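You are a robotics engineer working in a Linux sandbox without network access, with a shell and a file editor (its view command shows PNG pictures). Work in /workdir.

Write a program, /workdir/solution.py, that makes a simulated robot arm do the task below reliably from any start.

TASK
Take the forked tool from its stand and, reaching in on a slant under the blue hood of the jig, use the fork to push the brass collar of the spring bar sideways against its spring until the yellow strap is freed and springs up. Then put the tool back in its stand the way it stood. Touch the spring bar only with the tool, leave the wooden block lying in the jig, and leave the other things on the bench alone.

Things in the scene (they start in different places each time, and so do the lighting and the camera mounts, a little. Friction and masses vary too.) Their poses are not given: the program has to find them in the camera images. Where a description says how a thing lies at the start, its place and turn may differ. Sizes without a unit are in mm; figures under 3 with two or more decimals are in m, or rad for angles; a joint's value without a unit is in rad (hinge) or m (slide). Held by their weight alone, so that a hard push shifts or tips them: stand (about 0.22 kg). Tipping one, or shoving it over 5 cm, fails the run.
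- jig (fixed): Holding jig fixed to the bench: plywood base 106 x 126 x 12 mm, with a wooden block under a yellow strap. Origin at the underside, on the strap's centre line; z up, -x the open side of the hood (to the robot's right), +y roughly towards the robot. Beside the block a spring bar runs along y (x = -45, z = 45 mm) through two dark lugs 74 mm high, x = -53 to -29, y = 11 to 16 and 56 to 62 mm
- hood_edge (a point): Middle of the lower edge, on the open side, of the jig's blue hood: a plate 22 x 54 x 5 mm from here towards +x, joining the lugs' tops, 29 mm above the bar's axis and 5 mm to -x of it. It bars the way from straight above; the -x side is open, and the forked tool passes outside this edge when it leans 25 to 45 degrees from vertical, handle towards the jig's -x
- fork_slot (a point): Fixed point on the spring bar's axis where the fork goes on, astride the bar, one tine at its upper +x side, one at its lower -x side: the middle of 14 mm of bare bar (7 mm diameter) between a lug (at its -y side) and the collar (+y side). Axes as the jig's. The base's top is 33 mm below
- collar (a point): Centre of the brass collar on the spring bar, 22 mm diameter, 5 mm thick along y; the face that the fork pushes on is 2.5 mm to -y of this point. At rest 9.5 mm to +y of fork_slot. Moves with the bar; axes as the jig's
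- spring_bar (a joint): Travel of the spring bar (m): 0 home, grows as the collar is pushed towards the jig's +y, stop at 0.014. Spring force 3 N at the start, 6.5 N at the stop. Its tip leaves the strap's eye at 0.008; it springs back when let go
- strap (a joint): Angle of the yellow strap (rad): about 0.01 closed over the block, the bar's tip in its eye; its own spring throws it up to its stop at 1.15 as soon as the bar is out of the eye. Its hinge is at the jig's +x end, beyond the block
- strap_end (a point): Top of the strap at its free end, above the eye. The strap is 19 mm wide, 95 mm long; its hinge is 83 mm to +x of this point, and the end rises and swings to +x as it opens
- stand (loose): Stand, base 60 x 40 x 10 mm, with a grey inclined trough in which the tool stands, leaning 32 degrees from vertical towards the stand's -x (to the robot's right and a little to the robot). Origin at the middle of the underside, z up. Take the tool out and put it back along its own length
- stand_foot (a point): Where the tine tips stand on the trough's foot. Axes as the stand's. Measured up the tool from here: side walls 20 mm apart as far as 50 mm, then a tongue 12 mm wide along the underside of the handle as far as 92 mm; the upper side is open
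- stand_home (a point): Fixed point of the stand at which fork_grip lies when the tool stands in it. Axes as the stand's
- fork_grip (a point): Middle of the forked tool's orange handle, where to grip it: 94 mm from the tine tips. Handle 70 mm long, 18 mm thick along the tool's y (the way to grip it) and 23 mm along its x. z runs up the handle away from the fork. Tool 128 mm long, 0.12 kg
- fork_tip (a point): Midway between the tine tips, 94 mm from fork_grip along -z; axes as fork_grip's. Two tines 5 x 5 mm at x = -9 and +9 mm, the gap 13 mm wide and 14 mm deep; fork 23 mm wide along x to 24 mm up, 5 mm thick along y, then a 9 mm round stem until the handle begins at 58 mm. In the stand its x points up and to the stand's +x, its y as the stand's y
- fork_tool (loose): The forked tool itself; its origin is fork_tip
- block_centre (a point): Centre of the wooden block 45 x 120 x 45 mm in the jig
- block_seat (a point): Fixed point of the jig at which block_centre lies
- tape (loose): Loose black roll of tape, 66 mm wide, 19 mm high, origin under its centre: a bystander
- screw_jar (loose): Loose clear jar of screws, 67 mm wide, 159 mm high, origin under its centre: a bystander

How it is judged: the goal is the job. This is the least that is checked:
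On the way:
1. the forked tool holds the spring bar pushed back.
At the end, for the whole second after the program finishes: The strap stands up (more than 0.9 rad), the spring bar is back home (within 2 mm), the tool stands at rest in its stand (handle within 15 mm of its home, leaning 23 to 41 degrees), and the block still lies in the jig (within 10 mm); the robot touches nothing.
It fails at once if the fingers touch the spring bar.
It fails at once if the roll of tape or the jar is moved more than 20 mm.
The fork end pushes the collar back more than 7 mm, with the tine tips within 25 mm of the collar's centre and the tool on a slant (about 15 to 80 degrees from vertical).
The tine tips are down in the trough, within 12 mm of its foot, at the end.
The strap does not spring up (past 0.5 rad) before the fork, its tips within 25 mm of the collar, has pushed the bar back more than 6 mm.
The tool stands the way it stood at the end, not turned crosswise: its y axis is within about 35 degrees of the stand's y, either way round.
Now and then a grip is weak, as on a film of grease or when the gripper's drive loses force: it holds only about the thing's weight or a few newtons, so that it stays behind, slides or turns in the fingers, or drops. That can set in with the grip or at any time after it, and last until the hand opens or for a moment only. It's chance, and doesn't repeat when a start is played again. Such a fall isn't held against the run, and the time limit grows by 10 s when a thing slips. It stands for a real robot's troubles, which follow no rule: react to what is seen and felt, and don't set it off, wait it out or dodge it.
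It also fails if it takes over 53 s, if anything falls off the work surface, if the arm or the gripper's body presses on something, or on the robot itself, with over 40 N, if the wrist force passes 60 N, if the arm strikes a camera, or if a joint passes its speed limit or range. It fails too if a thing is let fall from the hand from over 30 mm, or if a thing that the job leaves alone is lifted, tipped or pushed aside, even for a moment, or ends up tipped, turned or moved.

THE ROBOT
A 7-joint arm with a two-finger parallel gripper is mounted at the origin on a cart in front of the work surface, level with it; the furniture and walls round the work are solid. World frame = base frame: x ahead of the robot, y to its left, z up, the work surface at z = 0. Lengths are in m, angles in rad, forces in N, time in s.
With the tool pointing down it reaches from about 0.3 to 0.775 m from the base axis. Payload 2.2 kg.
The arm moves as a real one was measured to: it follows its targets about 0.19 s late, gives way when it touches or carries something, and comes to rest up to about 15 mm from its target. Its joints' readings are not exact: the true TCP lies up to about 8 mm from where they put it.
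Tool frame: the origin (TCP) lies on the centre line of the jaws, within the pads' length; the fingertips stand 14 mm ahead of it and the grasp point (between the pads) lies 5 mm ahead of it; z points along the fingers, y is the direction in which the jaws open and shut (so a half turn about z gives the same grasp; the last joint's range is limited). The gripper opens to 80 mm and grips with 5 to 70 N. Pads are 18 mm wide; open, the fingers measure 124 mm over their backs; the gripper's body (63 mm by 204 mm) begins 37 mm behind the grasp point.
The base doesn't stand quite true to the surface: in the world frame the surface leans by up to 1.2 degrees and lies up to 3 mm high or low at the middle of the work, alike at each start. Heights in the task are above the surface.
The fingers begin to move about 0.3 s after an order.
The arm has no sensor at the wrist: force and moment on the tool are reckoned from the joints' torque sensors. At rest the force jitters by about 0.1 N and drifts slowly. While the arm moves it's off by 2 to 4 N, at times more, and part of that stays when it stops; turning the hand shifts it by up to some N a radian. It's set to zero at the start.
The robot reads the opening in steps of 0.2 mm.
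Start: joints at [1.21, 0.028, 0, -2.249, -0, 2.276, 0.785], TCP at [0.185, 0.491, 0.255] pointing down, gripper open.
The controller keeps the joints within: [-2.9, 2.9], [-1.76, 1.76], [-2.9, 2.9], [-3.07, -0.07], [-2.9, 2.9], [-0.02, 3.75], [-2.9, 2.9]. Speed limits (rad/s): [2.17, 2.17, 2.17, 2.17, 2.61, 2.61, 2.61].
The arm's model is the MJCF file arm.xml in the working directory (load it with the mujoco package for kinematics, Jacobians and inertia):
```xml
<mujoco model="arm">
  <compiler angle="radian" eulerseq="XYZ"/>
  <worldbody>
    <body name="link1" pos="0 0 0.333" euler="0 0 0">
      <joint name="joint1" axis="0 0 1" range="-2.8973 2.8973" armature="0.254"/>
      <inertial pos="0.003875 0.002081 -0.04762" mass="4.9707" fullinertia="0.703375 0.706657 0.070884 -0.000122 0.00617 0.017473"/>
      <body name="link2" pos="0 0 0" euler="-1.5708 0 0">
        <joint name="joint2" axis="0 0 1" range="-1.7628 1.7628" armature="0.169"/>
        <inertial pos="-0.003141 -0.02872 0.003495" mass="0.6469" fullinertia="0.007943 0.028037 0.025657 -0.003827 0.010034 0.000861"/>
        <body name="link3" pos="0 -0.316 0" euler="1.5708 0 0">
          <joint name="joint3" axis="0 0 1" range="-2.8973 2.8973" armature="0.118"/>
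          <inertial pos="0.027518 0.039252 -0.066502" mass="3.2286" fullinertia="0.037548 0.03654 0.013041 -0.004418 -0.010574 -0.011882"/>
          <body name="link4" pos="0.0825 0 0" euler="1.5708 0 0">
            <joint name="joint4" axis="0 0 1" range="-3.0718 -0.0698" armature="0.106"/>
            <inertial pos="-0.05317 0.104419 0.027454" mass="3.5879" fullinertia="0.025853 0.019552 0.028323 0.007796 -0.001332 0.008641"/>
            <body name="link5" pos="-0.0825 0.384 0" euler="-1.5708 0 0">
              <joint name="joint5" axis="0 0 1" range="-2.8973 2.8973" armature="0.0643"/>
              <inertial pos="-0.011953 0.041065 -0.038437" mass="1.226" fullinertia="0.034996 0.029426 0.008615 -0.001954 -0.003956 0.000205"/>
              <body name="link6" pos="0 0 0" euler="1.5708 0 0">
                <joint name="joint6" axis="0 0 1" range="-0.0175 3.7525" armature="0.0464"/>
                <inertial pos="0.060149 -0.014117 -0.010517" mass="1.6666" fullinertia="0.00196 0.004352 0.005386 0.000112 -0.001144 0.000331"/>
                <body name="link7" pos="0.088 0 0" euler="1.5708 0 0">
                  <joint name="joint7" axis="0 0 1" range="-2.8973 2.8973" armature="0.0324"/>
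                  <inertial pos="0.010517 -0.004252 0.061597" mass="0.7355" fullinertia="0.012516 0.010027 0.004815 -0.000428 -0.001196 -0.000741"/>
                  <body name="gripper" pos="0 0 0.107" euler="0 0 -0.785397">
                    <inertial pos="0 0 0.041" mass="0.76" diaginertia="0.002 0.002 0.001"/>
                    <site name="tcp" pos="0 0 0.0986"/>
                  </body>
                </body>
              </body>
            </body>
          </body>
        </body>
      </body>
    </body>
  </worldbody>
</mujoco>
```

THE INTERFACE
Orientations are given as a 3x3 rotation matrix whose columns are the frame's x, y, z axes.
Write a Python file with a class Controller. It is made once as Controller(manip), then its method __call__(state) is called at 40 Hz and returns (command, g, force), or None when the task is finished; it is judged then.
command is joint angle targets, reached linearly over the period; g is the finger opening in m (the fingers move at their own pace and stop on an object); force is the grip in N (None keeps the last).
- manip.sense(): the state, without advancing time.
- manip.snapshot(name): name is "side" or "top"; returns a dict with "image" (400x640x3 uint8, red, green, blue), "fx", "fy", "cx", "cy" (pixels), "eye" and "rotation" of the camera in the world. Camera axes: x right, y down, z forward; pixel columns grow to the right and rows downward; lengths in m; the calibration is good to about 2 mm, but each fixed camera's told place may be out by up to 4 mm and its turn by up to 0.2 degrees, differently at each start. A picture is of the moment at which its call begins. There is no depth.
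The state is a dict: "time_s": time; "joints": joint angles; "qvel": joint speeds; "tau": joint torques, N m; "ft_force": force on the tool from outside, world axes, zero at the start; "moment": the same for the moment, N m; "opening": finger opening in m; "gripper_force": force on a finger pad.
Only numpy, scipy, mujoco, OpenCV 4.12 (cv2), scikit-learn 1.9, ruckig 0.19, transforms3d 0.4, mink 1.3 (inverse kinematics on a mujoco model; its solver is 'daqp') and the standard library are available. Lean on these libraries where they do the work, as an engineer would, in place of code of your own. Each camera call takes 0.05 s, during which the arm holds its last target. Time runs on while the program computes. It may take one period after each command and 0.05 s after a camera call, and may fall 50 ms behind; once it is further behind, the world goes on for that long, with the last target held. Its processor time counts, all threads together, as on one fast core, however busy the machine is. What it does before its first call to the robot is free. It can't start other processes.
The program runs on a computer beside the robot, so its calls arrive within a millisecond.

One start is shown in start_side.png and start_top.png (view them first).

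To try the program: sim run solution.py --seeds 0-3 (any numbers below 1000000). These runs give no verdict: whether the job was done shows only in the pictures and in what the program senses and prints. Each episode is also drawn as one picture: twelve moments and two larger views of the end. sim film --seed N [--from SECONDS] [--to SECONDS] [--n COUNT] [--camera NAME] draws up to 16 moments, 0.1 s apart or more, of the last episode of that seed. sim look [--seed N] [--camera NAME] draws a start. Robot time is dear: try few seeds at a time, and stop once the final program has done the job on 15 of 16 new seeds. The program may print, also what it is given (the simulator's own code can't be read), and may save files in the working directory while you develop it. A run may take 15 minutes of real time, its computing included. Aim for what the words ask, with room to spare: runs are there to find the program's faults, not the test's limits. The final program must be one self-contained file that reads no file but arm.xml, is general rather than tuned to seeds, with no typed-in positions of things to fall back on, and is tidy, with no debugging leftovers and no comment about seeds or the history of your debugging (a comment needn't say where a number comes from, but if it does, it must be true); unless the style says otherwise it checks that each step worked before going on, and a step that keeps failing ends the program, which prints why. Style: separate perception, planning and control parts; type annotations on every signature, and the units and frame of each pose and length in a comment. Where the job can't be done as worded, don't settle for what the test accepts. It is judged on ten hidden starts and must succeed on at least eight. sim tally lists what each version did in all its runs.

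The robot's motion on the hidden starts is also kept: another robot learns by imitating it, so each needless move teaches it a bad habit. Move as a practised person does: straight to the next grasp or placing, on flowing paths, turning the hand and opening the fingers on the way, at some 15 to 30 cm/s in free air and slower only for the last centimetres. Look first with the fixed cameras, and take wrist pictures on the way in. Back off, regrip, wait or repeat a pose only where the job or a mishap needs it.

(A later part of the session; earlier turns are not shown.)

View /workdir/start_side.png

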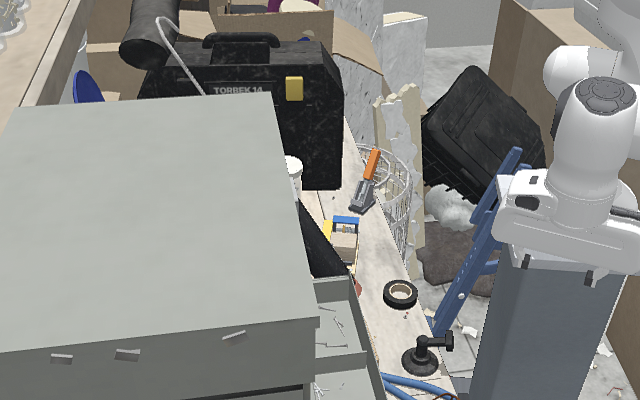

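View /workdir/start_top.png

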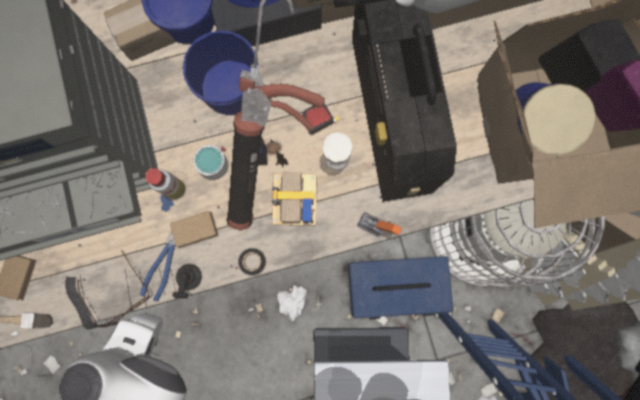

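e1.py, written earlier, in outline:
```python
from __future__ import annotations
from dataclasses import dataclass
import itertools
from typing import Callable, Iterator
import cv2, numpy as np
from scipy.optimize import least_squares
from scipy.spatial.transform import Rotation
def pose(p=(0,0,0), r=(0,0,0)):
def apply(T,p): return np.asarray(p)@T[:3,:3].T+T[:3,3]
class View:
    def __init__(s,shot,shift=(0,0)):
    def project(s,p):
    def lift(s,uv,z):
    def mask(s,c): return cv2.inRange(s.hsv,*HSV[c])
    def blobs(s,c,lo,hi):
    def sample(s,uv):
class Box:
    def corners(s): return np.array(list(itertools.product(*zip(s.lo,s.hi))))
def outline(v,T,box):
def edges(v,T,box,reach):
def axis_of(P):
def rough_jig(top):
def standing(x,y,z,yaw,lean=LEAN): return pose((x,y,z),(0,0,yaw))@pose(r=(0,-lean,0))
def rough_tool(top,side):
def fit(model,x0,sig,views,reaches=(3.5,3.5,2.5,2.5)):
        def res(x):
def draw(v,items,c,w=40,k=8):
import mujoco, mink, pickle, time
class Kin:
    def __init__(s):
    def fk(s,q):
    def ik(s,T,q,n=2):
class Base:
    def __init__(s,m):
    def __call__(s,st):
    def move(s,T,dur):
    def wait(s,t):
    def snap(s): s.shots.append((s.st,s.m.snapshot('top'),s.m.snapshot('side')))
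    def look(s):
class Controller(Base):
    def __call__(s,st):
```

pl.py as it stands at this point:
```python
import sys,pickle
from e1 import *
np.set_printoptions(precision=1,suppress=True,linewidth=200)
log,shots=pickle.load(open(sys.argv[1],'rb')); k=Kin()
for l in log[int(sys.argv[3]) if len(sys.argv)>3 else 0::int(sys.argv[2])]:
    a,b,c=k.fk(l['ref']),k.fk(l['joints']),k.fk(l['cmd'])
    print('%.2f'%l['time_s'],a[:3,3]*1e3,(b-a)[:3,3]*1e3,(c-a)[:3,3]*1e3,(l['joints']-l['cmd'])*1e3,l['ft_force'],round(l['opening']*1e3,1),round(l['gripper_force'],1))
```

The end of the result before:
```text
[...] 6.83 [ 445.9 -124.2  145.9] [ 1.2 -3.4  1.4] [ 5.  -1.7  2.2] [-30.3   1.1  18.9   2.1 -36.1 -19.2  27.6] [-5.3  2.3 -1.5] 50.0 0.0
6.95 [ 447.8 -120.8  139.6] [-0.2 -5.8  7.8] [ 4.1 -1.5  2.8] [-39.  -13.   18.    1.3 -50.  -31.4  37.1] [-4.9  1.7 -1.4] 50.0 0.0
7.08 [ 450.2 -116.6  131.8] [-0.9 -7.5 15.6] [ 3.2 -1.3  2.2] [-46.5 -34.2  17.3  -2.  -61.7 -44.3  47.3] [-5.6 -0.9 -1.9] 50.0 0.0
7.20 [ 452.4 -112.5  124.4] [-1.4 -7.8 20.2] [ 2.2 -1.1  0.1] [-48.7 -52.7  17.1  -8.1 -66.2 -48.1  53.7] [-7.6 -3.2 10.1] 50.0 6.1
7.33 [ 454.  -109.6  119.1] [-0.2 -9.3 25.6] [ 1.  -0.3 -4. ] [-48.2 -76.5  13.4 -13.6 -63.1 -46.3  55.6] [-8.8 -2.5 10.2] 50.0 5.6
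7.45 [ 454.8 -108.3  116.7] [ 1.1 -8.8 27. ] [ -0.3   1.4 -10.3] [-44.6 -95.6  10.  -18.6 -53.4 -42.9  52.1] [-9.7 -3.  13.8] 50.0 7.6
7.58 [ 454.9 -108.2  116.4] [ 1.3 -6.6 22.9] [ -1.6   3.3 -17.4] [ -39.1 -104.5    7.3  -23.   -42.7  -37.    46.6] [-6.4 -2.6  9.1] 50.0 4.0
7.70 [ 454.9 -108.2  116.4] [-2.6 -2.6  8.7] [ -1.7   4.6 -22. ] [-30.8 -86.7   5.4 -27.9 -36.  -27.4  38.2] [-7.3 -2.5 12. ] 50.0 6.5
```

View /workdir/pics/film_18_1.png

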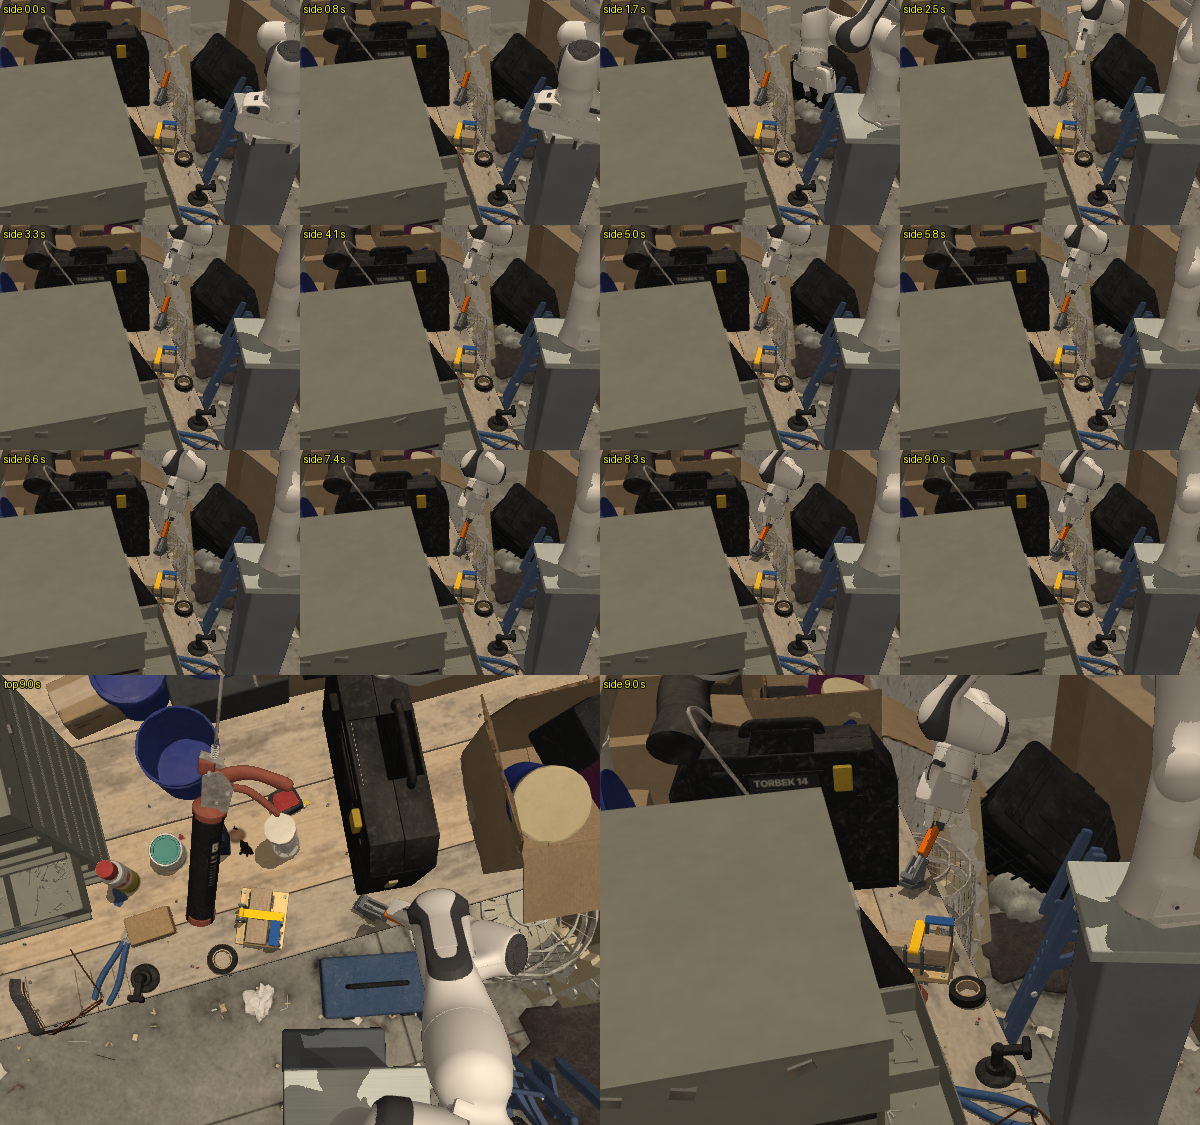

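```bash
cd /workdir; cat > sh.py <<'E'
import sys,pickle
from e1 import *
log,shots=pickle.load(open(sys.argv[1],'rb')); k=Kin(); I=[]
BODY=Box((-.0315,-.102,-.0986),(.0315,.102,-.032),'')
for i in map(int,sys.argv[2:]):
    st,t,s=shots[i]; H=k.fk(st['joints']); o=st['opening']/2
    it=[(H,BODY),(H,Box((-.009,o,-.004),(.009,o+.008,.014),'')),(H,Box((-.009,-o-.008,-.004),(.009,-o,.014),''))]
    I.append(np.hstack([draw(View(v),it,H[:3,3],70,6) for v in (t,s)]))
cv2.imwrite('pics/z.png',np.vstack(I))
E
python sh.py data/e1_483.pkl 1
```

View /workdir/pics/z.png

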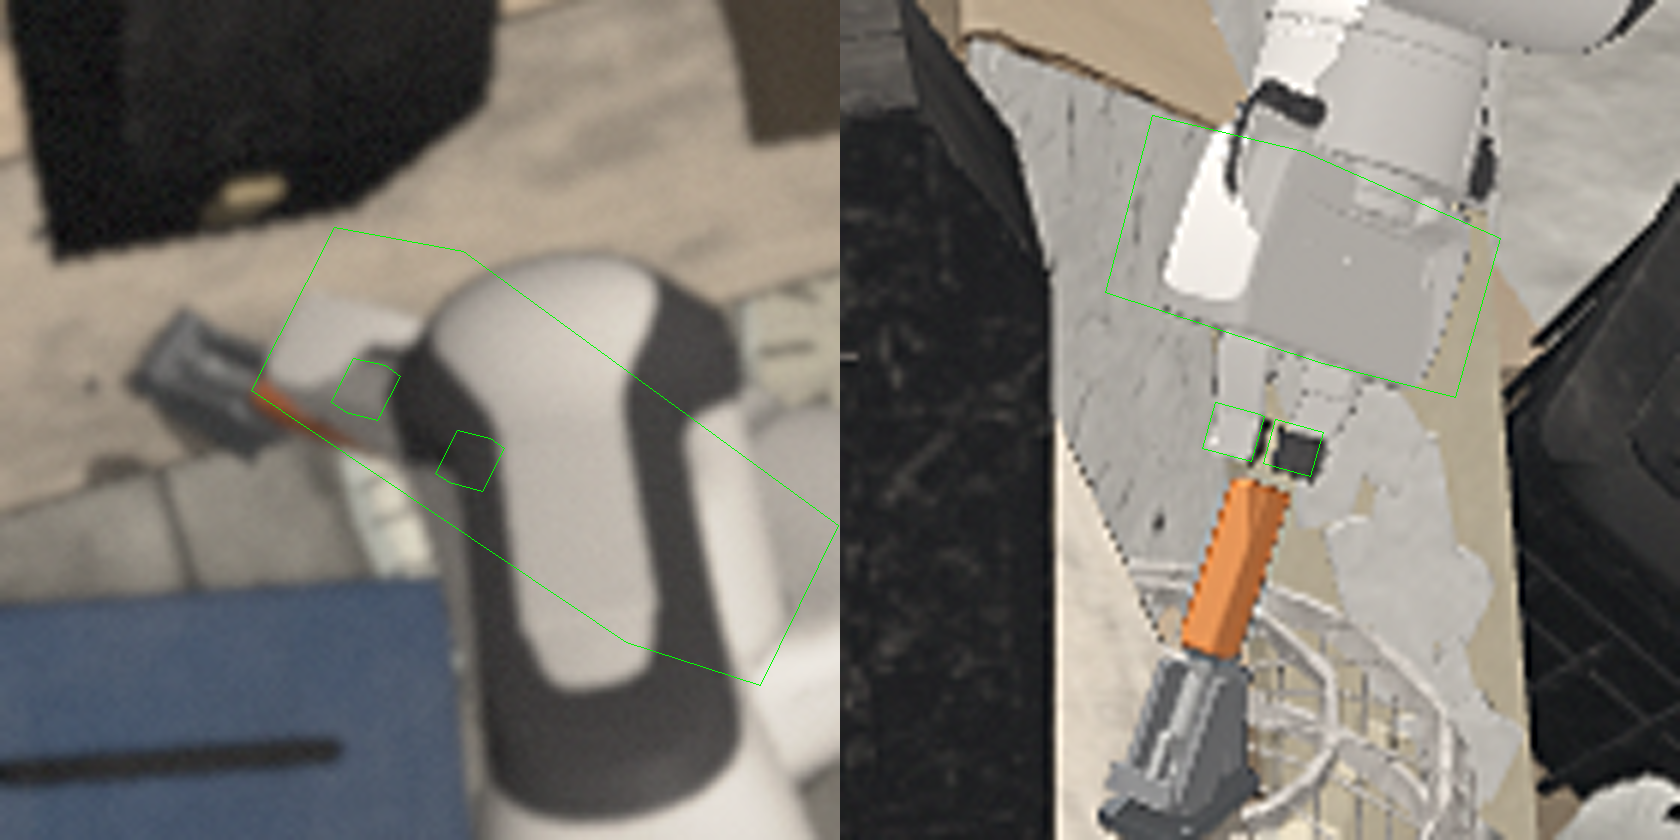

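```bash
cd /workdir; sim film --seed 1 --from 6.9 --to 8.0 --n 4 --camera side; python - <<'E'
import cv2,glob,os
f=max(glob.glob('pics/film*'),key=os.path.getmtime); im=cv2.imread(f); print(f,im.shape)
E
```

```text
picture: /workdir/pics/part_0_1.png
pics/film_18_1.png (1125, 1200, 3)
```

View /workdir/pics/part_0_1.png

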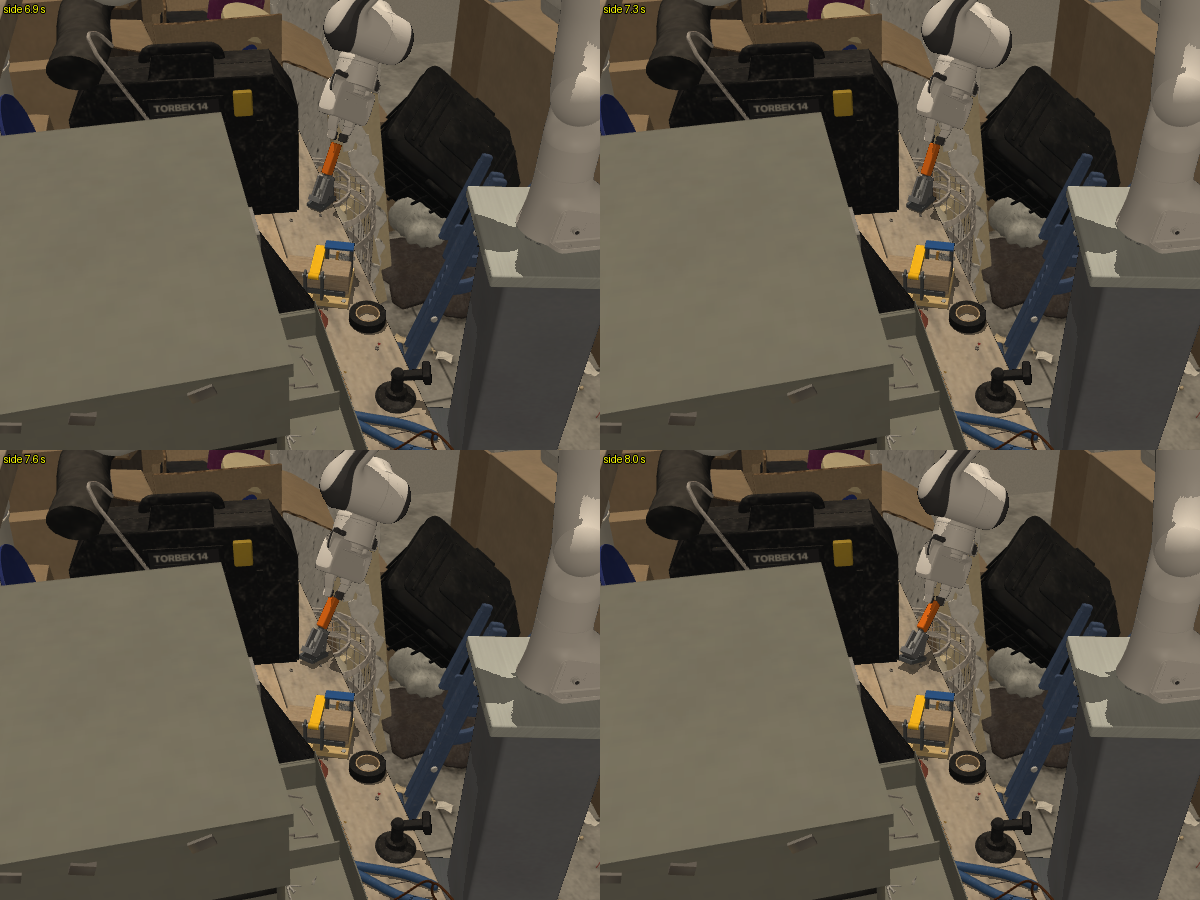

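```bash
cd /workdir; cat per.py exp_head.py > e2.py; cat >> e2.py <<'E'
class Controller(Base):
    name='e2'; tag='a'
    def run(s):
        B=standing(.40,.1,.26,1.2)@pose(r=(0,0,-np.pi/2))@FLIP
        yield from s.move(B,2.2); yield from s.wait(.6)
        rng=np.random.default_rng(0)
        for a,d in ((.03,.5),(.03,.5),(.02,1.),(.01,.1),(.02,.025),(.01,.025),(.02,1.),(.03,.4),(.01,1.)):
            yield from s.move(pose(rng.uniform(-a,a,3))@B@pose(r=rng.uniform(-4*a,4*a,3)),d); yield from s.wait(.5)
E
sim run e2.py --seeds 1
cat > idn.py <<'E'
from e2 import *
np.set_printoptions(precision=3,suppress=True,linewidth=200)
k=Kin(); m=k.m; d=k.d
D=[]
for f,n in (('data/e2_a.pkl',9999),('data/e1_483.pkl',250)):
    log=pickle.load(open(f,'rb'))[0][1:n]
    t=np.array([l['time_s'] for l in log]); q=np.array([l['joints'] for l in log]); v=np.array([l['qvel'] for l in log]); c=np.array([l['cmd'] for l in log])
    Js=[];Ms=[]
    for qq in q:
        d.qpos[:]=qq; mujoco.mj_forward(m,d); J=np.zeros((6,7)); mujoco.mj_jacSite(m,d,J[:3],J[3:],0); M=np.array([ (lambda r:(mujoco.mj_mulM(m,d,r,e),r)[1])(np.zeros(7)) for e in np.eye(7)]); Js.append(J);Ms.append(M)
    D.append((t,q,v,c,np.array(Js),np.array(Ms)))
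def sim(p,Dd,sub=10):
    t,q,v,c,Js,Ms=Dd; Kq,Dq,fr=p[:7],p[7:14],p[14:21]; Kx=np.repeat(p[21:23],3); Dx=np.repeat(p[23:25],3); dl=p[25]; b=p[26:33]
    K=np.einsum('nij,i,nik->njk',Js,Kx,Js)+np.diag(Kq); DD=np.einsum('nij,i,nik->njk',Js,Dx,Js)+np.diag(Dq)
    cc=np.array([np.interp(t-dl,t+.025,c[:,j]) for j in range(7)]).T
    vv=np.gradient(q,t,axis=0); a=np.gradient(v,t,axis=0)
    r=np.einsum('njk,nk->nj',K,cc-q)-np.einsum('njk,nk->nj',DD,vv)-np.einsum('njk,nk->nj',Ms,a)-fr*np.sign(vv)-b
    return r*(abs(vv)>.01)
p0=np.r_[40,30,50,25,35,25,10,4,6,5,5,3,2,1,[.5]*7,400,15,37,2,.01,np.zeros(7)]
for dl in (0,.01,.02,.03,.05):
    def res(x):
        p=p0.copy(); p[14:25]=x[:11]; p[26:]=x[11:]; p[25]=dl
        return np.concatenate([sim(p,Dd).ravel() for Dd in D])
    r=least_squares(res,np.r_[p0[14:25],np.zeros(7)],loss='soft_l1',f_scale=.2); print(dl,r.cost,r.x,np.std(r.fun))
r=least_squares(lambda p:np.r_[np.concatenate([sim(np.r_[40,p],Dd).ravel() for Dd in D])],p0[1:],loss='soft_l1',f_scale=.2); print(r.cost,r.x,np.std(r.fun))
E
python idn.py; python pl.py data/e2_a.pkl 2 150 | head -90
```

```text
seed 1: ran (13.12 s)
  peaks (forces smoothed over 0.04 s; joint_speed as a share of its limit): {'wrist_N': 1.62, 'joint_speed': 0.52}
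seed 1 drawn, picture: /workdir/pics/film_19_1.png
1 run
0 147.4591283889854 [  0.981   0.743  -0.228   0.709   1.155   0.995   0.509 139.575   8.135  23.037   2.161  -0.216  -0.31    0.916   0.216   0.152   0.131  -0.206] 0.43539851249355466
0.01 126.7515509599298 [  0.96    0.745  -0.145   0.716   1.121   0.99    0.505 163.995   9.82   24.808   2.336  -0.188  -0.354   0.839   0.29    0.166   0.124  -0.195] 0.3909704965175724
0.02 106.82790604723407 [  0.939   0.745  -0.07    0.728   1.089   0.983   0.498 189.932  11.544  26.387   2.479  -0.157  -0.398   0.767   0.363   0.181   0.118  -0.182] 0.34862523288186137
0.03 88.14811888953234 [  0.918   0.744  -0.004   0.743   1.058   0.972   0.484 219.783  13.159  28.214   2.558  -0.119  -0.446   0.703   0.442   0.198   0.114  -0.163] 0.30846067374144515
0.05 59.31498718950318 [  0.871   0.741   0.073   0.741   1.002   0.962   0.449 273.562  16.944  29.975   2.669  -0.041  -0.538   0.612   0.608   0.235   0.116  -0.118] 0.2429748364336679
26.866125211754447 [ 26.881  32.048  13.77   14.513  19.053   3.888   6.964   5.901   2.143   4.159   1.743   1.717   0.542   0.612   0.634   0.298   0.468   0.403   0.651   0.177 250.904  10.026  29.596   1.614
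   0.028   0.03   -0.428   0.122   0.571   0.134   0.108  -0.009] 0.1401012443409773
3.75 [408.2  86.2 232.5] [-4.6 -2.8 -2.1] [0. 0. 0.] [-10.7  -5.7  -4.5  -5.9  15.3 -24.9 -27.2] [-3.8  2.5 -1.4] 80.0 0.0
3.80 [408.2  86.4 232.7] [-4.6 -3.1 -2.3] [0. 0. 0.] [-12.1  -5.   -3.5  -5.7  12.5 -24.8 -23.2] [-4.   2.7 -1.5] 80.0 0.0
3.85 [408.1  87.8 234.2] [-4.5 -4.4 -3.8] [0. 0. 0.] [-16.3  -0.9  -1.2  -4.9  -5.3 -24.    0. ] [-4.1  2.8 -1.5] 80.0 0.0
3.90 [407.9  90.7 237.4] [-4.3 -7.3 -7. ] [0. 0. 0.] [-23.4   7.6   2.   -3.6 -43.6 -21.2  49.7] [-4.3  2.7 -1.4] 80.0 0.0
3.95 [407.6  94.9 242. ] [ -4.  -11.5 -11.6] [0. 0. 0.] [-31.1  19.5   5.   -2.6 -99.3 -14.6 122.4] [-4.1  2.3 -1.3] 80.0 0.0
4.00 [407.3 100.  247.5] [ -3.7 -16.  -17.1] [0. 0. 0.] [ -36.1   32.6    6.7   -2.4 -162.7   -2.9  204.9] [-4.7  1.8 -1.8] 80.0 0.0
4.05 [407. 105. 253.] [ -3.2 -19.4 -22. ] [0. 0. 0.] [ -35.7   44.2    6.8   -2.7 -211.4   12.4  269.9] [-4.9  0.4 -2. ] 80.0 0.0
4.10 [406.7 109.3 257.7] [ -2.5 -20.7 -25. ] [0. 0. 0.] [ -29.8   51.6    5.2   -3.3 -229.9   28.6  298.8] [-4.5 -0.  -3.3] 80.0 0.0
4.15 [406.5 112.2 260.9] [ -1.6 -19.9 -25.5] [0. 0. 0.] [ -20.5   53.4    2.5   -3.8 -217.3   41.4  287.5] [-5.  -0.  -2.5] 80.0 0.0
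4.20 [406.4 113.5 262.4] [ -0.7 -17.3 -23.5] [0. 0. 0.] [ -10.6   50.    -0.5   -4.1 -181.1   48.2  242.9] [-5.  -1.5 -3.1] 80.0 0.0
4.25 [406.4 113.8 262.6] [ -0.3 -13.6 -20. ] [0. 0. 0.] [  -2.9   42.9   -2.7   -4.1 -134.7   46.2  181.9] [-5.3 -0.3 -2.8] 80.0 0.0
4.30 [406.4 113.8 262.6] [ -0.3 -10.3 -16.3] [0. 0. 0.] [  0.   34.7  -2.7  -4.  -93.6  39.  126.6] [-5.  -0.1 -3.1] 80.0 0.0
4.35 [406.4 113.8 262.6] [ -0.3  -8.1 -13. ] [0. 0. 0.] [  0.8  26.9  -2.7  -4.  -64.7  31.5  86. ] [-6.   0.7 -4.2] 80.0 0.0
4.40 [406.4 113.8 262.6] [ -0.2  -6.7 -10.2] [0. 0. 0.] [  0.8  20.3  -2.7  -4.  -46.9  26.2  60. ] [-4.5 -0.5 -3.6] 80.0 0.0
4.45 [406.4 113.8 262.6] [-0.1 -5.8 -8.1] [0. 0. 0.] [  0.8  15.4  -2.7  -4.  -36.9  22.8  44.7] [-4.6 -1.3 -3.9] 80.0 0.0
4.50 [406.4 113.8 262.6] [-0.1 -5.3 -6.6] [0. 0. 0.] [  0.8  12.   -2.7  -4.1 -31.6  20.6  35.7] [-3.8 -1.2 -3.2] 80.0 0.0
4.55 [406.4 113.8 262.6] [-0.  -5.  -5.8] [0. 0. 0.] [  0.8  10.   -2.7  -4.  -28.7  19.4  30.4] [-4.4  0.1 -4.1] 80.0 0.0
4.60 [406.4 113.8 262.6] [-0.  -4.9 -5.4] [0. 0. 0.] [  0.8   9.1  -2.7  -4.  -27.2  18.7  27.1] [-4.6 -0.3 -3.8] 80.0 0.0
4.65 [406.4 113.8 262.6] [-0.  -4.8 -5.3] [0. 0. 0.] [  0.8   8.9  -2.7  -4.  -26.3  18.5  25. ] [-4.8 -0.7 -3.5] 80.0 0.0
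4.70 [406.4 113.8 262.6] [-0.  -4.8 -5.3] [0. 0. 0.] [  0.8   8.9  -2.8  -4.  -25.8  18.2  23.6] [-5.1 -0.4 -3.7] 80.0 0.0
4.75 [406.4 113.8 262.6] [-0.1 -4.7 -5.3] [0. 0. 0.] [  0.8   8.9  -2.7  -4.  -25.6  18.1  22.8] [-4.7  0.  -3.6] 80.0 0.0
4.80 [406.4 113.7 262.6] [-0.1 -4.7 -5.3] [0. 0. 0.] [  1.7   8.9  -3.6  -4.1 -25.3  18.3  22. ] [-4.5  0.1 -3.4] 80.0 0.0
4.85 [406.5 113.5 262.7] [-0.1 -4.4 -5.4] [0. 0. 0.] [  2.6   9.   -3.9  -4.3 -22.9  18.5  19.1] [-4.5 -0.2 -3.4] 80.0 0.0
4.90 [406.6 112.9 262.8] [-0.3 -3.8 -5.5] [0. 0. 0.] [  4.2   9.3  -4.3  -4.7 -16.8  18.8  12.3] [-4.7 -0.3 -3.2] 80.0 0.0
4.95 [406.9 111.9 263. ] [-0.5 -2.8 -5.7] [0. 0. 0.] [ 6.8  9.7 -4.7 -5.4 -6.2 19.3  0.9] [-4.6 -0.4 -3.3] 80.0 0.0
5.00 [407.2 110.4 263.3] [-0.9 -1.3 -6. ] [0. 0. 0.] [ 10.5  10.2  -5.1  -6.5   9.2  20.3 -15.8] [-4.7 -0.5 -3.3] 80.0 0.0
5.05 [407.7 108.5 263.7] [-1.4  0.6 -6.4] [0. 0. 0.] [ 15.2  10.8  -5.5  -8.   29.5  21.7 -37.4] [-4.6 -0.3 -3.2] 80.0 0.0
5.10 [408.3 106.1 264.2] [-1.9  2.9 -6.9] [0. 0. 0.] [ 21.   11.5  -5.9  -9.9  53.9  23.8 -63.5] [-4.6 -0.2 -3.5] 80.0 0.0
5.15 [408.9 103.5 264.7] [-2.6  5.6 -7.4] [0. 0. 0.] [ 27.5  12.   -6.3 -12.3  81.1  26.6 -91.6] [-4.6 -0.1 -2.9] 80.0 0.0
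5.20 [409.6 100.6 265.3] [-3.4  8.1 -8.2] [0. 0. 0.] [  34.1   12.4   -6.6  -15.2  104.6   30.2 -115.6] [-4.3  0.7 -2.9] 80.0 0.0
5.25 [410.3  97.6 265.9] [-4.1 10.1 -9. ] [0. 0. 0.] [  39.6   12.6   -6.7  -18.3  121.6   34.4 -133. ] [-4.9  1.7 -2.9] 80.0 0.0
5.30 [411.1  94.5 266.5] [-4.6 11.4 -9.6] [0. 0. 0.] [  43.8   12.5   -6.8  -21.1  132.2   39.2 -143.9] [-5.2  1.5 -2.4] 80.0 0.0
5.35 [411.8  91.6 267.1] [-4.7 12.  -9.9] [0. 0. 0.] [  46.3   12.1   -6.8  -23.4  137.    44.1 -148.5] [-4.7  0.8 -2.3] 80.0 0.0
5.40 [412.4  89.  267.6] [ -4.6  12.1 -10. ] [0. 0. 0.] [  46.9   11.4   -6.6  -24.9  136.2   47.7 -147.6] [-4.5  1.3 -1.3] 80.0 0.0
5.45 [413.   86.6 268.1] [-4.4 11.7 -9.8] [0. 0. 0.] [  45.7   10.5   -6.3  -25.7  130.4   49.4 -141.5] [-5.5  1.  -2.1] 80.0 0.0
5.50 [413.5  84.7 268.5] [-4.  10.8 -9.4] [0. 0. 0.] [  42.9    9.5   -5.9  -25.4  120.5   49.3 -131. ] [-5.   1.6 -2.6] 80.0 0.0
5.55 [413.8  83.2 268.8] [-3.6  9.5 -8.9] [0. 0. 0.] [  38.8    8.8   -5.5  -24.4  107.2   47.8 -117.2] [-4.5  2.1 -2.7] 80.0 0.0
5.60 [414.1  82.2 269. ] [-3.   7.9 -8.4] [0. 0. 0.] [  34.     8.2   -5.   -22.7   91.7   45.2 -100.9] [-6.8  2.7 -2.4] 80.0 0.0
5.65 [414.2  81.6 269.1] [-2.5  6.1 -7.8] [0. 0. 0.] [ 28.8   7.9  -4.5 -20.5  75.1  41.8 -83.5] [-5.4  2.  -3. ] 80.0 0.0
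5.70 [414.3  81.4 269.2] [-2.   4.3 -7.3] [0. 0. 0.] [ 23.7   7.9  -4.2 -18.1  59.   38.1 -66.5] [-5.1  1.4 -1.7] 80.0 0.0
5.75 [414.3  81.3 269.2] [-1.6  2.8 -6.9] [0. 0. 0.] [ 19.5   7.9  -3.9 -16.   45.   34.8 -51.6] [-4.4  1.5 -1.4] 80.0 0.0
5.80 [414.3  81.3 269.2] [-1.3  1.7 -6.6] [0. 0. 0.] [ 16.6   7.9  -3.9 -14.4  34.6  32.3 -40.2] [-4.6  1.  -2. ] 80.0 0.0
5.85 [414.3  81.3 269.2] [-1.2  0.9 -6.4] [0. 0. 0.] [ 14.8   7.9  -3.9 -13.5  27.8  30.7 -32.6] [-5.1  1.3 -2.1] 80.0 0.0
5.90 [414.3  81.3 269.2] [-1.1  0.6 -6.3] [0. 0. 0.] [ 13.9   7.8  -3.9 -13.   23.9  29.9 -27.7] [-5.4  2.1 -2.1] 80.0 0.0
5.95 [414.3  81.3 269.2] [-1.2  0.4 -6.4] [0. 0. 0.] [ 13.6   7.9  -3.9 -12.9  21.6  29.6 -24.8] [-5.7  2.5 -2.1] 80.0 0.0
6.00 [414.3  81.3 269.2] [-1.2  0.4 -6.4] [0. 0. 0.] [ 13.6   7.8  -3.9 -12.9  20.5  29.4 -23. ] [-6.3  2.1 -1.9] 80.0 0.0
6.05 [414.3  81.3 269.2] [-1.2  0.4 -6.4] [0. 0. 0.] [ 13.6   7.8  -3.9 -12.9  19.8  29.3 -21.9] [-5.6  2.3 -1.9] 80.0 0.0
6.10 [414.3  81.3 269.2] [-1.3  0.4 -6.4] [0. 0. 0.] [ 13.6   7.9  -3.9 -12.9  19.4  29.2 -21.3] [-5.7  2.3 -1.8] 80.0 0.0
6.15 [414.3  81.3 269.2] [-1.3  0.4 -6.4] [0. 0. 0.] [ 13.6   7.9  -3.9 -12.8  19.2  29.2 -20.9] [-5.8  2.3 -2. ] 80.0 0.0
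6.20 [414.3  81.3 269.2] [-1.3  0.4 -6.4] [0. 0. 0.] [ 13.6   7.9  -4.  -12.9  19.1  29.2 -20.7] [-5.9  2.4 -1.9] 80.0 0.0
6.25 [414.3  81.3 269.2] [-1.3  0.4 -6.5] [0. 0. 0.] [ 13.6   7.9  -3.9 -12.9  19.   29.1 -20.5] [-5.9  2.3 -1.9] 80.0 0.0
6.30 [405.1  89.9 259.9] [ 7.9 -8.2  2.9] [0. 0. 0.] [ -8.    7.1  -3.6   9.3 -18.1  25.3  -1.9] [-5.9  2.3 -2. ] 80.0 0.0
6.35 [396.   98.5 250.6] [ 17.  -16.7  12.2] [0. 0. 0.] [-30.1   4.4  -3.6  30.3 -57.5  21.1  18.6] [-6.   2.2 -2.1] 80.0 0.0
6.40 [396.   98.5 250.6] [ 16.6 -16.4  11.9] [0. 0. 0.] [-30.1   4.4  -3.6  30.2 -57.5  18.8  18.6] [-5.3  1.5 -0.2] 80.0 0.0
6.45 [396.   98.5 250.6] [ 14.1 -14.5  10. ] [0. 0. 0.] [-28.1   4.4  -3.5  26.9 -51.5  11.5  18.6] [-2.8 -0.1  0. ] 80.0 0.0
6.50 [396.   98.5 250.6] [ 10.2 -11.6   6.6] [0. 0. 0.] [-22.7   4.4  -3.1  19.7 -41.9   7.4  18.3] [-3.2 -0.6 -0.6] 80.0 0.0
6.55 [396.   98.5 250.6] [ 6.6 -9.   3.2] [0. 0. 0.] [-16.5   4.4  -2.4  11.9 -35.    7.2  18.3] [-3.2  1.5 -1.3] 80.0 0.0
6.60 [396.   98.5 250.6] [ 3.7 -6.8  0.5] [0. 0. 0.] [-11.    4.4  -1.9   5.6 -30.6   7.2  18.3] [-3.4  0.1 -1.5] 80.0 0.0
6.65 [396.   98.5 250.6] [ 1.7 -5.3 -1.2] [0. 0. 0.] [ -7.1   4.4  -1.6   1.6 -28.    7.2  18.3] [-3.5  1.2 -0.7] 80.0 0.0
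6.70 [396.   98.5 250.6] [ 0.7 -4.5 -2.2] [0. 0. 0.] [ -4.9   4.4  -1.6  -0.5 -26.5   7.2  18.2] [-4.6  0.2 -0.5] 80.0 0.0
6.75 [396.   98.5 250.6] [ 0.3 -4.2 -2.5] [0. 0. 0.] [ -4.    4.4  -1.6  -1.3 -25.7   7.2  18.3] [-3.9 -0.  -0.8] 80.0 0.0
6.80 [396.   98.5 250.6] [ 0.3 -4.1 -2.5] [0. 0. 0.] [ -4.    4.4  -1.6  -1.4 -25.4   7.2  18.3] [-3.5 -0.4 -0.7] 80.0 0.0
6.85 [396.   98.5 250.6] [ 0.3 -4.1 -2.5] [0. 0. 0.] [ -4.    4.4  -1.6  -1.4 -25.2   7.2  18.3] [-3.6  0.  -0.6] 80.0 0.0
6.90 [404.6  95.4 279.9] [ -8.3  -1.  -31.8] [0. 0. 0.] [  15.2   51.2   27.1  -25.  -111.9   71.2   82.4] [-3.6  0.  -0.9] 80.0 0.0
6.95 [404.6  95.4 279.9] [ -8.3  -1.  -31.8] [0. 0. 0.] [  15.2   51.2   27.1  -25.  -111.6   71.2   82.4] [-3.5  0.  -0.9] 80.0 0.0
7.00 [404.6  95.4 279.9] [ -7.4   0.2 -29.5] [0. 0. 0.] [ 15.2  48.9  25.9 -22.5 -89.9  66.6  72.7] [-4.   0.3 -3.3] 80.0 0.0
7.05 [404.6  95.4 279.9] [ -5.3   1.2 -24.6] [0. 0. 0.] [ 14.8  42.9  21.3 -17.2 -62.2  56.8  55.2] [-4.1  0.1 -4.3] 80.0 0.0
7.10 [404.6  95.4 279.9] [ -3.2   1.1 -19.1] [0. 0. 0.] [ 13.4  35.1  15.9 -12.  -44.9  47.5  42.6] [-5.7  0.4 -2.7] 80.0 0.0
7.15 [404.6  95.4 279.9] [ -1.7   0.5 -14.3] [0. 0. 0.] [ 11.4  27.   11.4  -8.6 -35.2  39.9  35.2] [-4.5  0.7 -3.2] 80.0 0.0
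7.20 [404.6  95.4 279.9] [ -0.9  -0.  -10.6] [0. 0. 0.] [  9.7  19.7   8.4  -6.9 -29.8  34.3  31.3] [-4.9 -0.4 -2.6] 80.0 0.0
7.25 [404.6  95.4 279.9] [-0.7 -0.4 -8.1] [0. 0. 0.] [  8.4  13.7   6.7  -6.7 -26.9  30.7  29.3] [-6.   0.5 -3.5] 80.0 0.0
7.30 [404.6  95.4 279.9] [-0.6 -0.5 -6.5] [0. 0. 0.] [  7.8   9.7   6.   -6.7 -25.1  28.4  28.6] [-5.3  0.4 -3.5] 80.0 0.0
7.35 [404.6  95.4 279.9] [-0.6 -0.3 -5.6] [0. 0. 0.] [  7.7   7.4   5.9  -6.7 -24.1  27.3  28.5] [-5.2  0.2 -2.8] 80.0 0.0
7.40 [403.8  97.8 252.7] [ 0.2 -2.6 21.9] [0. 0. 0.] [  6.  -65.1 -16.7 -10.6  -4.5  -5.7  64.6] [-4.8  0.  -2.7] 80.0 0.0
7.45 [403.8  97.8 252.7] [ 0.2 -2.6 21.9] [0. 0. 0.] [  6.  -65.2 -16.7 -10.6  -4.1  -5.9  64.4] [-5.3  0.1 -3.2] 80.0 0.0
7.50 [403.8  97.8 252.7] [-0.1 -2.4 21.4] [0. 0. 0.] [  6.  -64.4 -16.5 -10.9  -4.   -6.1  61.1] [-4.8 -0.7 -0.2] 80.0 0.0
7.55 [403.8  97.8 252.7] [-1.1 -2.  18.4] [0. 0. 0.] [  6.  -58.6 -15.  -12.3  -4.   -6.1  48.5] [-4.5  0.  -0.8] 80.0 0.0
7.60 [403.8  97.8 252.7] [-2.4 -1.4 13.6] [0. 0. 0.] [  6.  -48.6 -12.8 -13.5  -4.   -6.1  38. ] [-4.2  0.9 -1.4] 80.0 0.0
7.65 [403.8  97.8 252.7] [-3.3 -1.   8.9] [0. 0. 0.] [  6.  -37.4 -11.2 -13.7  -4.   -6.1  30. ] [-3.5 -0.5 -0.5] 80.0 0.0
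7.70 [403.8  97.8 252.7] [-4.2 -0.7  4.7] [0. 0. 0.] [  6.  -27.2 -10.2 -13.8  -4.   -6.2  24. ] [-3.7  0.6 -0.6] 80.0 0.0
7.75 [403.8  97.8 252.7] [-4.8 -0.7  1.4] [0. 0. 0.] [  6.  -19.2  -9.7 -13.8  -4.   -6.1  19.6] [-3.5 -0.1 -0.1] 80.0 0.0
7.80 [403.8  97.8 252.7] [-5.3 -0.7 -0.8] [0. 0. 0.] [  6.  -13.7  -9.7 -13.8  -4.1  -6.1  16.5] [-3.9  0.4 -0.4] 80.0 0.0
7.85 [403.8  97.8 252.7] [-5.5 -0.8 -2.1] [0. 0. 0.] [  6.  -10.4  -9.7 -13.8  -4.   -6.2  14.6] [-4.2  0.8 -0.6] 80.0 0.0
7.90 [403.8  97.8 252.7] [-5.6 -0.8 -2.7] [0. 0. 0.] [  6.   -9.1  -9.6 -13.8  -4.   -6.1  13.6] [-3.9  0.2 -0.8] 80.0 0.0
7.95 [403.8  97.8 252.7] [-5.6 -0.8 -2.7] [0. 0. 0.] [ 10.8  -9.  -14.5 -14.   -5.8  -4.9  14.3] [-3.8 -0.2 -0.3] 80.0 0.0
8.00 [403.7  97.9 252.9] [-5.6 -0.9 -2.9] [0. 0. 0.] [ 11.6  -8.5 -15.7 -13.9  -5.4  -4.6  13.3] [-3.6 -0.1 -0.2] 80.0 0.0
8.05 [403.7  98.3 253.4] [-5.5 -1.2 -3.3] [0. 0. 0.] [ 11.2  -7.1 -16.2 -13.8  -3.4  -4.5  10.5] [-3.8 -0.2 -0.2] 80.0 0.0
8.10 [403.5  98.8 254.1] [-5.4 -1.6 -4.1] [0. 0. 0.] [  9.9  -4.8 -16.2 -13.6   0.3  -4.6   5.5] [-3.8 -0.3 -0.1] 80.0 0.0
8.15 [403.3  99.6 255.3] [-5.2 -2.2 -5.1] [0. 0. 0.] [  7.8  -1.5 -15.9 -13.3   5.6  -4.6  -1.8] [-3.7  0.3  0. ] 80.0 0.0
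8.20 [403.1 100.7 256.7] [-4.9 -2.9 -6.5] [0. 0. 0.] [  5.    2.8 -15.5 -12.9  12.7  -4.6 -11.4] [-3.7  0.1 -0.4] 80.0 0.0
Exception ignored on flushing sys.stdout:
BrokenPipeError: [Errno 32] Broken pipe
```

```bash
cd /workdir; cat > plant.py <<'E'
import numpy as np, mujoco, pickle
class Plant:
    H=.005
    def __init__(s,p,q):
        s.m=mujoco.MjModel.from_xml_path('arm.xml'); s.m.opt.gravity[:]=0; s.m.opt.timestep=s.H; s.d=mujoco.MjData(s.m); s.p=p
        s.m.dof_frictionloss[:]=p[14:21]; s.m.dof_solref[:]=[.01,1]; s.m.dof_solimp[:,:2]=.999; s.m.dof_damping[:]=p[7:14]
        s.d.qpos[:]=q; mujoco.mj_forward(s.m,s.d); s.c=[np.array(q)]*40; s.J=np.zeros((6,7)); s.F=np.zeros(3)
    def step(s,cmd):
        p=s.p; d=s.d; c0=s.c[-1]; mujoco.mj_jacSite(s.m,d,s.J[:3],s.J[3:],0); J=s.J
        K=J.T@(np.repeat(p[21:23],3)[:,None]*J)+np.diag(p[:7]); D=J.T@(np.repeat(p[23:25],3)[:,None]*J)
        n=p[25]/s.H; i=int(n); f=n-i; b=p[26:33]+J[:3].T@s.F
        for k in range(5):
            s.c.append(c0+(cmd-c0)*(k+1)/5); c=s.c[-1-i]*(1-f)+s.c[-2-i]*f
            d.qfrc_applied[:]=K@(c-d.qpos)-D@d.qvel+b; mujoco.mj_step(s.m,d)
if __name__=='__main__':
    from scipy.optimize import least_squares
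    np.set_printoptions(precision=3,suppress=True,linewidth=200)
    logs=[pickle.load(open(f,'rb'))[0][1:n] for f,n in (('data/e2_a.pkl',9999),('data/e1_483.pkl',250))]
    def res(x):
        p=np.r_[np.exp(x[:26]),x[26:]]; R=[]
        for log in logs:
            P=Plant(p,log[0]['joints'])
            for a,b in zip(log,log[1:]):
                for _ in range(round((b['time_s']-a['time_s'])/.025)): P.step(a['cmd'])
                R.append(P.d.qpos-b['joints'])
        return np.r_[np.ravel(R)*1e3,(x-x0)*3]
    x0=np.r_[np.log([40,30,50,25,35,25,10,4,6,5,5,3,2,1,.8,.8,.4,.7,.8,.9,.3,400,15,37,2,.035]),np.zeros(7)]
    r=least_squares(res,x0,diff_step=None,jac=lambda x:(lambda r0:np.array([(res(x+.01*e)-r0)/.01 for e in np.eye(33)]).T)(res(x)),loss='soft_l1',max_nfev=15)
    p=np.r_[np.exp(r.x[:26]),r.x[26:]]; print(p[:7],p[7:14],p[14:21],p[21:26],p[26:],r.fun[:-33].reshape(-1,7).std(0),sep='\n'); np.save('data/plant.npy',p)
E
time python plant.py
```

```text
Traceback (most recent call last):
  File "/workdir/plant.py", line 28, in <module>
    r=least_squares(res,x0,diff_step=None,jac=lambda x:(lambda r0:np.array([(res(x+.01*e)-r0)/.01 for e in np.eye(33)]).T)(res(x)),loss='soft_l1',max_nfev=15)
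  File "/workdir/plant.py", line 24, in res
    for _ in range(round((b['time_s']-a['time_s'])/.025)): P.step(a['cmd'])
                                                           ~~~~~~^^^^^^^^^^
  File "/workdir/plant.py", line 13, in step
    s.c.append(c0+(cmd-c0)*(k+1)/5); c=s.c[-1-i]*(1-f)+s.c[-2-i]*f
                                       ~~~^^^^^^
IndexError: list index out of range

real	0m9.316s
user	0m9.865s
sys	0m0.140s
```

```bash
cd /workdir; sed -i 's/\]\*40; s.J/]*400; s.J/; s/loss=.soft_l1.,max_nfev=15/x_scale=.1,bounds=(x0-1.5,x0+1.5),loss="soft_l1",max_nfev=20/' plant.py; time python plant.py
```

```text
[43.894 32.729 35.409 31.596 63.371 32.621 17.498]
[5.717 6.318 7.114 6.687 6.49  2.67  2.056]
[0.821 0.834 0.562 0.73  1.407 1.092 0.466]
[381.059  19.82   33.703   2.502   0.076]
[-0.117  0.658 -0.035 -1.02  -0.344 -0.131  0.055]
[1.773 0.901 1.358 1.278 1.292 1.471 1.343]

real	1m52.853s
user	1m59.181s
sys	0m0.247s
```

```bash
cd /workdir; cat > tune.py <<'E'
from e2 import *
from plant import Plant
from scipy.optimize import minimize
np.set_printoptions(precision=2,suppress=True,linewidth=200)
p=np.load('data/plant.npy'); k=Kin(); m=k.m; d=mujoco.MjData(m)
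G=pose((0,0,.109),(0,0,-np.pi/2))@FLIP@pose((0,0,-.005))
def refs(S,J):
    b=Base.__new__(Base); b.k=k; b.q=np.array([1.21,.028,0,-2.249,0,2.276,.785]); b.T=k.fk(b.q); Q=[];W=[]
    for T,dur,w in ((S@pose((0,0,.05)),3,0),(S,1,1),(S,.6,3),(S@pose((0,0,.08)),.9,.3),(J@pose((-.006,0,.045)),1.3,.3),(J@pose((-.006,0,.045)),.3,1),(J@pose((-.006,.003,.013)),.8,1),(J@pose((.002,.003,.013)),.8,2),(J@pose((0,0,.010)),.4,3),(J@pose((0,0,-.006)),.7,4),(J@pose((0,.016,-.006)),1,2),(J@pose((0,0,-.006)),.7,2),(J@pose((0,0,.05)),.9,2)):
        for _ in b.move(T@G,dur): Q.append(b.q.copy()); W.append(w)
    return np.array(Q),np.array(W)
R=[refs(standing(.51,-.02,.017,1.),standing(.46,.16,.045,1.4,.6)),refs(standing(.49,.11,.017,1.3),standing(.55,.16,.045,1.05,.6))]
def run(x,Q,pp):
    kp,ki,ff,eps,lam,kd=x; P=Plant(pp,Q[0]); h=[Q[0]]*6; I=np.zeros(7); E=[]; s=np.zeros(7); J=np.zeros((6,7)); e0=0
    for q in Q:
        h.append(q); d.qpos[:]=h[-2]; mujoco.mj_forward(m,d); mujoco.mj_jacSite(m,d,J[:3],J[3:],0)
        v=(h[-1]-h[-3])/.05; a=(h[-1]-2*h[-2]+h[-3])/.025**2; e=h[-6]-P.d.qpos; Ma=np.zeros(7); mujoco.mj_mulM(m,d,Ma,a)
        K=J.T@(np.repeat(p[21:23],3)[:,None]*J)+np.diag(p[:7]); D=J.T@(np.repeat(p[23:25],3)[:,None]*J)+np.diag(p[7:14])
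        I+=ki*.025*e
        tau=Ma+D@(v+kd*(e-e0)/.025)+ff*p[14:21]*np.tanh((v+lam*e)/eps); e0=e
        A,B=k.fk(P.d.qpos)@pose((0,0,.114)),k.fk(h[-6])@pose((0,0,.114)); E.append((A-B)[:3,3]*1e3)
        P.step(h[-2]+kp*e+I+np.linalg.solve(K,tau))
    return np.array(E)
rng=np.random.default_rng(0); PP=[]
for i in range(4):
    pp=p.copy(); pp[14:21]*=rng.uniform(.75,1.25,7); pp[:14]*=rng.uniform(.85,1.15,14); pp[26:]+=rng.normal(0,.3,7); pp[25]*=rng.uniform(.85,1.15); PP.append(pp)
def cost(lx):
    return np.mean([np.sqrt(np.average((run(np.exp(lx),R[i%2][0],pp)**2).sum(1),weights=R[i%2][1])) for i,pp in enumerate(PP)])
x=np.log([.6,2,.9,.01,2,.1]); print(cost(x))
r=minimize(cost,x,method='Nelder-Mead',options=dict(maxfev=200,initial_simplex=np.vstack([x,x+.5*np.eye(6)]))); print(r.fun,np.exp(r.x).round(4).tolist())
print(np.c_[np.arange(0,len(R[0][0]),8)*.025,run(np.exp(r.x),R[0][0],PP[0])[::8],run(np.exp(r.x),R[1][0],PP[1])[::8]])
E
time python tune.py
```

```text
0.8020843182507149
0.4354109299151627 [1.1183, 2.4342, 0.9089, 0.0018, 3.0144, 0.6174]
[[ 0.    0.    0.    0.    0.    0.    0.  ]
 [ 0.2  -0.52 -1.   -0.87 -0.38 -0.77 -0.81]
 [ 0.4  -0.06 -1.25 -0.32 -0.07 -1.02 -0.77]
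 [ 0.6   0.09 -1.61 -0.24  0.11 -0.77 -0.04]
 [ 0.8   0.24 -1.08 -0.21  0.3  -0.84 -0.37]
 [ 1.    0.99 -1.11  0.22  0.32 -0.59  0.11]
 [ 1.2   0.63 -0.56  0.21  0.52 -0.51 -0.04]
 [ 1.4   0.74 -0.71  0.03  0.29  0.01 -0.12]
 [ 1.6   0.32  0.25 -0.08  0.2   0.12  0.  ]
 [ 1.8   1.64  0.61 -0.51  0.63  0.38  0.08]
 [ 2.    0.89  1.62 -1.09  0.15  1.07 -0.74]
 [ 2.2   0.61  0.96 -0.3   0.45  0.3   0.11]
 [ 2.4   0.42  0.24 -0.27  0.32 -0.02  0.03]
 [ 2.6  -0.13 -0.69 -0.09 -0.01 -0.24  0.22]
 [ 2.8  -0.28 -0.16  0.3  -0.2  -0.3   0.45]
 [ 3.   -0.52 -0.11  0.25 -0.18 -0.28  0.26]
 [ 3.2  -0.46 -0.3   0.33 -0.22 -0.29  0.36]
 [ 3.4  -0.23 -0.17  0.65 -0.15 -0.73  0.44]
 [ 3.6  -0.4   0.33  0.11 -0.17  0.25  0.1 ]
 [ 3.8  -0.09 -0.06  0.28  0.05 -0.18  0.22]
 [ 4.   -0.32 -0.34  0.27 -0.1  -0.39  0.2 ]
 [ 4.2  -0.19  0.33  0.33 -0.18  0.19  0.26]
 [ 4.4  -0.17  0.22  0.29 -0.18  0.19  0.26]
 [ 4.6  -0.2   0.22  0.24 -0.15  0.14  0.25]
 [ 4.8   0.03 -0.12  0.11  0.2   0.12 -0.17]
 [ 5.   -0.38  0.61  0.16 -0.08  0.63 -0.27]
 [ 5.2   0.63 -0.29  0.78  0.43 -0.52  0.46]
 [ 5.4   0.31  0.11 -0.35  0.16  0.21 -0.6 ]
 [ 5.6   0.23  0.1  -0.22  0.2   0.18 -0.3 ]
 [ 5.8  -0.22 -0.46 -0.46 -0.56 -0.5   0.31]
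 [ 6.   -0.19 -0.36 -0.09 -0.18 -0.28  0.12]
 [ 6.2  -0.34 -0.57 -0.39  0.23 -0.19 -0.1 ]
 [ 6.4   0.21 -0.53 -0.01 -0.05 -0.34  0.07]
 [ 6.6   0.41 -0.55 -0.18 -0.13  0.24 -0.06]
 [ 6.8   0.13 -0.25 -0.26 -0.2  -0.26  0.08]
 [ 7.   -0.49  0.1   0.02 -0.29 -0.08  0.1 ]
 [ 7.2   0.01  0.18  0.26 -0.25 -0.14  0.11]
 [ 7.4  -0.22  0.09  0.19 -0.02  0.11 -0.06]
 [ 7.6  -0.13  0.47  0.04  0.11  0.01 -0.19]
 [ 7.8   0.07 -0.09  0.13 -0.01  0.02 -0.01]
 [ 8.   -0.09 -0.21  0.01 -0.17  0.07  0.03]
 [ 8.2  -0.27  0.3   0.12  0.02  0.07 -0.03]
 [ 8.4  -0.08 -0.25  0.25  0.02  0.18 -0.47]
 [ 8.6  -0.02  0.21  0.02  0.15  0.14 -0.12]
 [ 8.8  -0.01  0.23  0.1  -0.02  0.06 -0.07]
 [ 9.    0.07  0.26  0.01 -0.34  0.7   0.36]
 [ 9.2  -0.06  0.37  0.04 -0.15 -0.01 -0.02]
 [ 9.4   0.07 -0.17  0.1   0.1  -0.44  0.16]
 [ 9.6  -0.03 -0.09 -0.17 -0.08 -0.08 -0.12]
 [ 9.8   0.02 -0.13  0.09  0.01 -0.12  0.08]
 [10.   -0.64 -0.32 -0.16 -0.19 -0.14 -0.26]
 [10.2  -0.35 -0.02  0.53 -0.06 -0.15 -0.16]
 [10.4  -0.58 -0.25 -0.06 -0.18 -0.21 -0.03]
 [10.6  -0.09 -0.08  0.18 -0.08 -0.04 -0.15]
 [10.8  -0.33  0.03  0.04 -0.1  -0.06 -0.12]
 [11.    0.95  0.35  0.03  0.19  0.37  0.31]
 [11.2   0.61  0.21 -1.02  0.    0.38 -0.1 ]
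 [11.4   1.15  0.2   0.03  0.37 -0.46 -0.03]
 [11.6   0.05  0.1  -0.26  0.08  0.12 -0.14]
 [11.8  -0.09  0.06  0.33 -0.04  0.21 -0.05]
 [12.    0.03  0.07  0.28  0.04 -0.24  0.45]
 [12.2   0.04  0.11 -0.16 -0.08  0.03 -0.23]]

real	3m33.213s
user	3m32.014s
sys	0m0.500s
```

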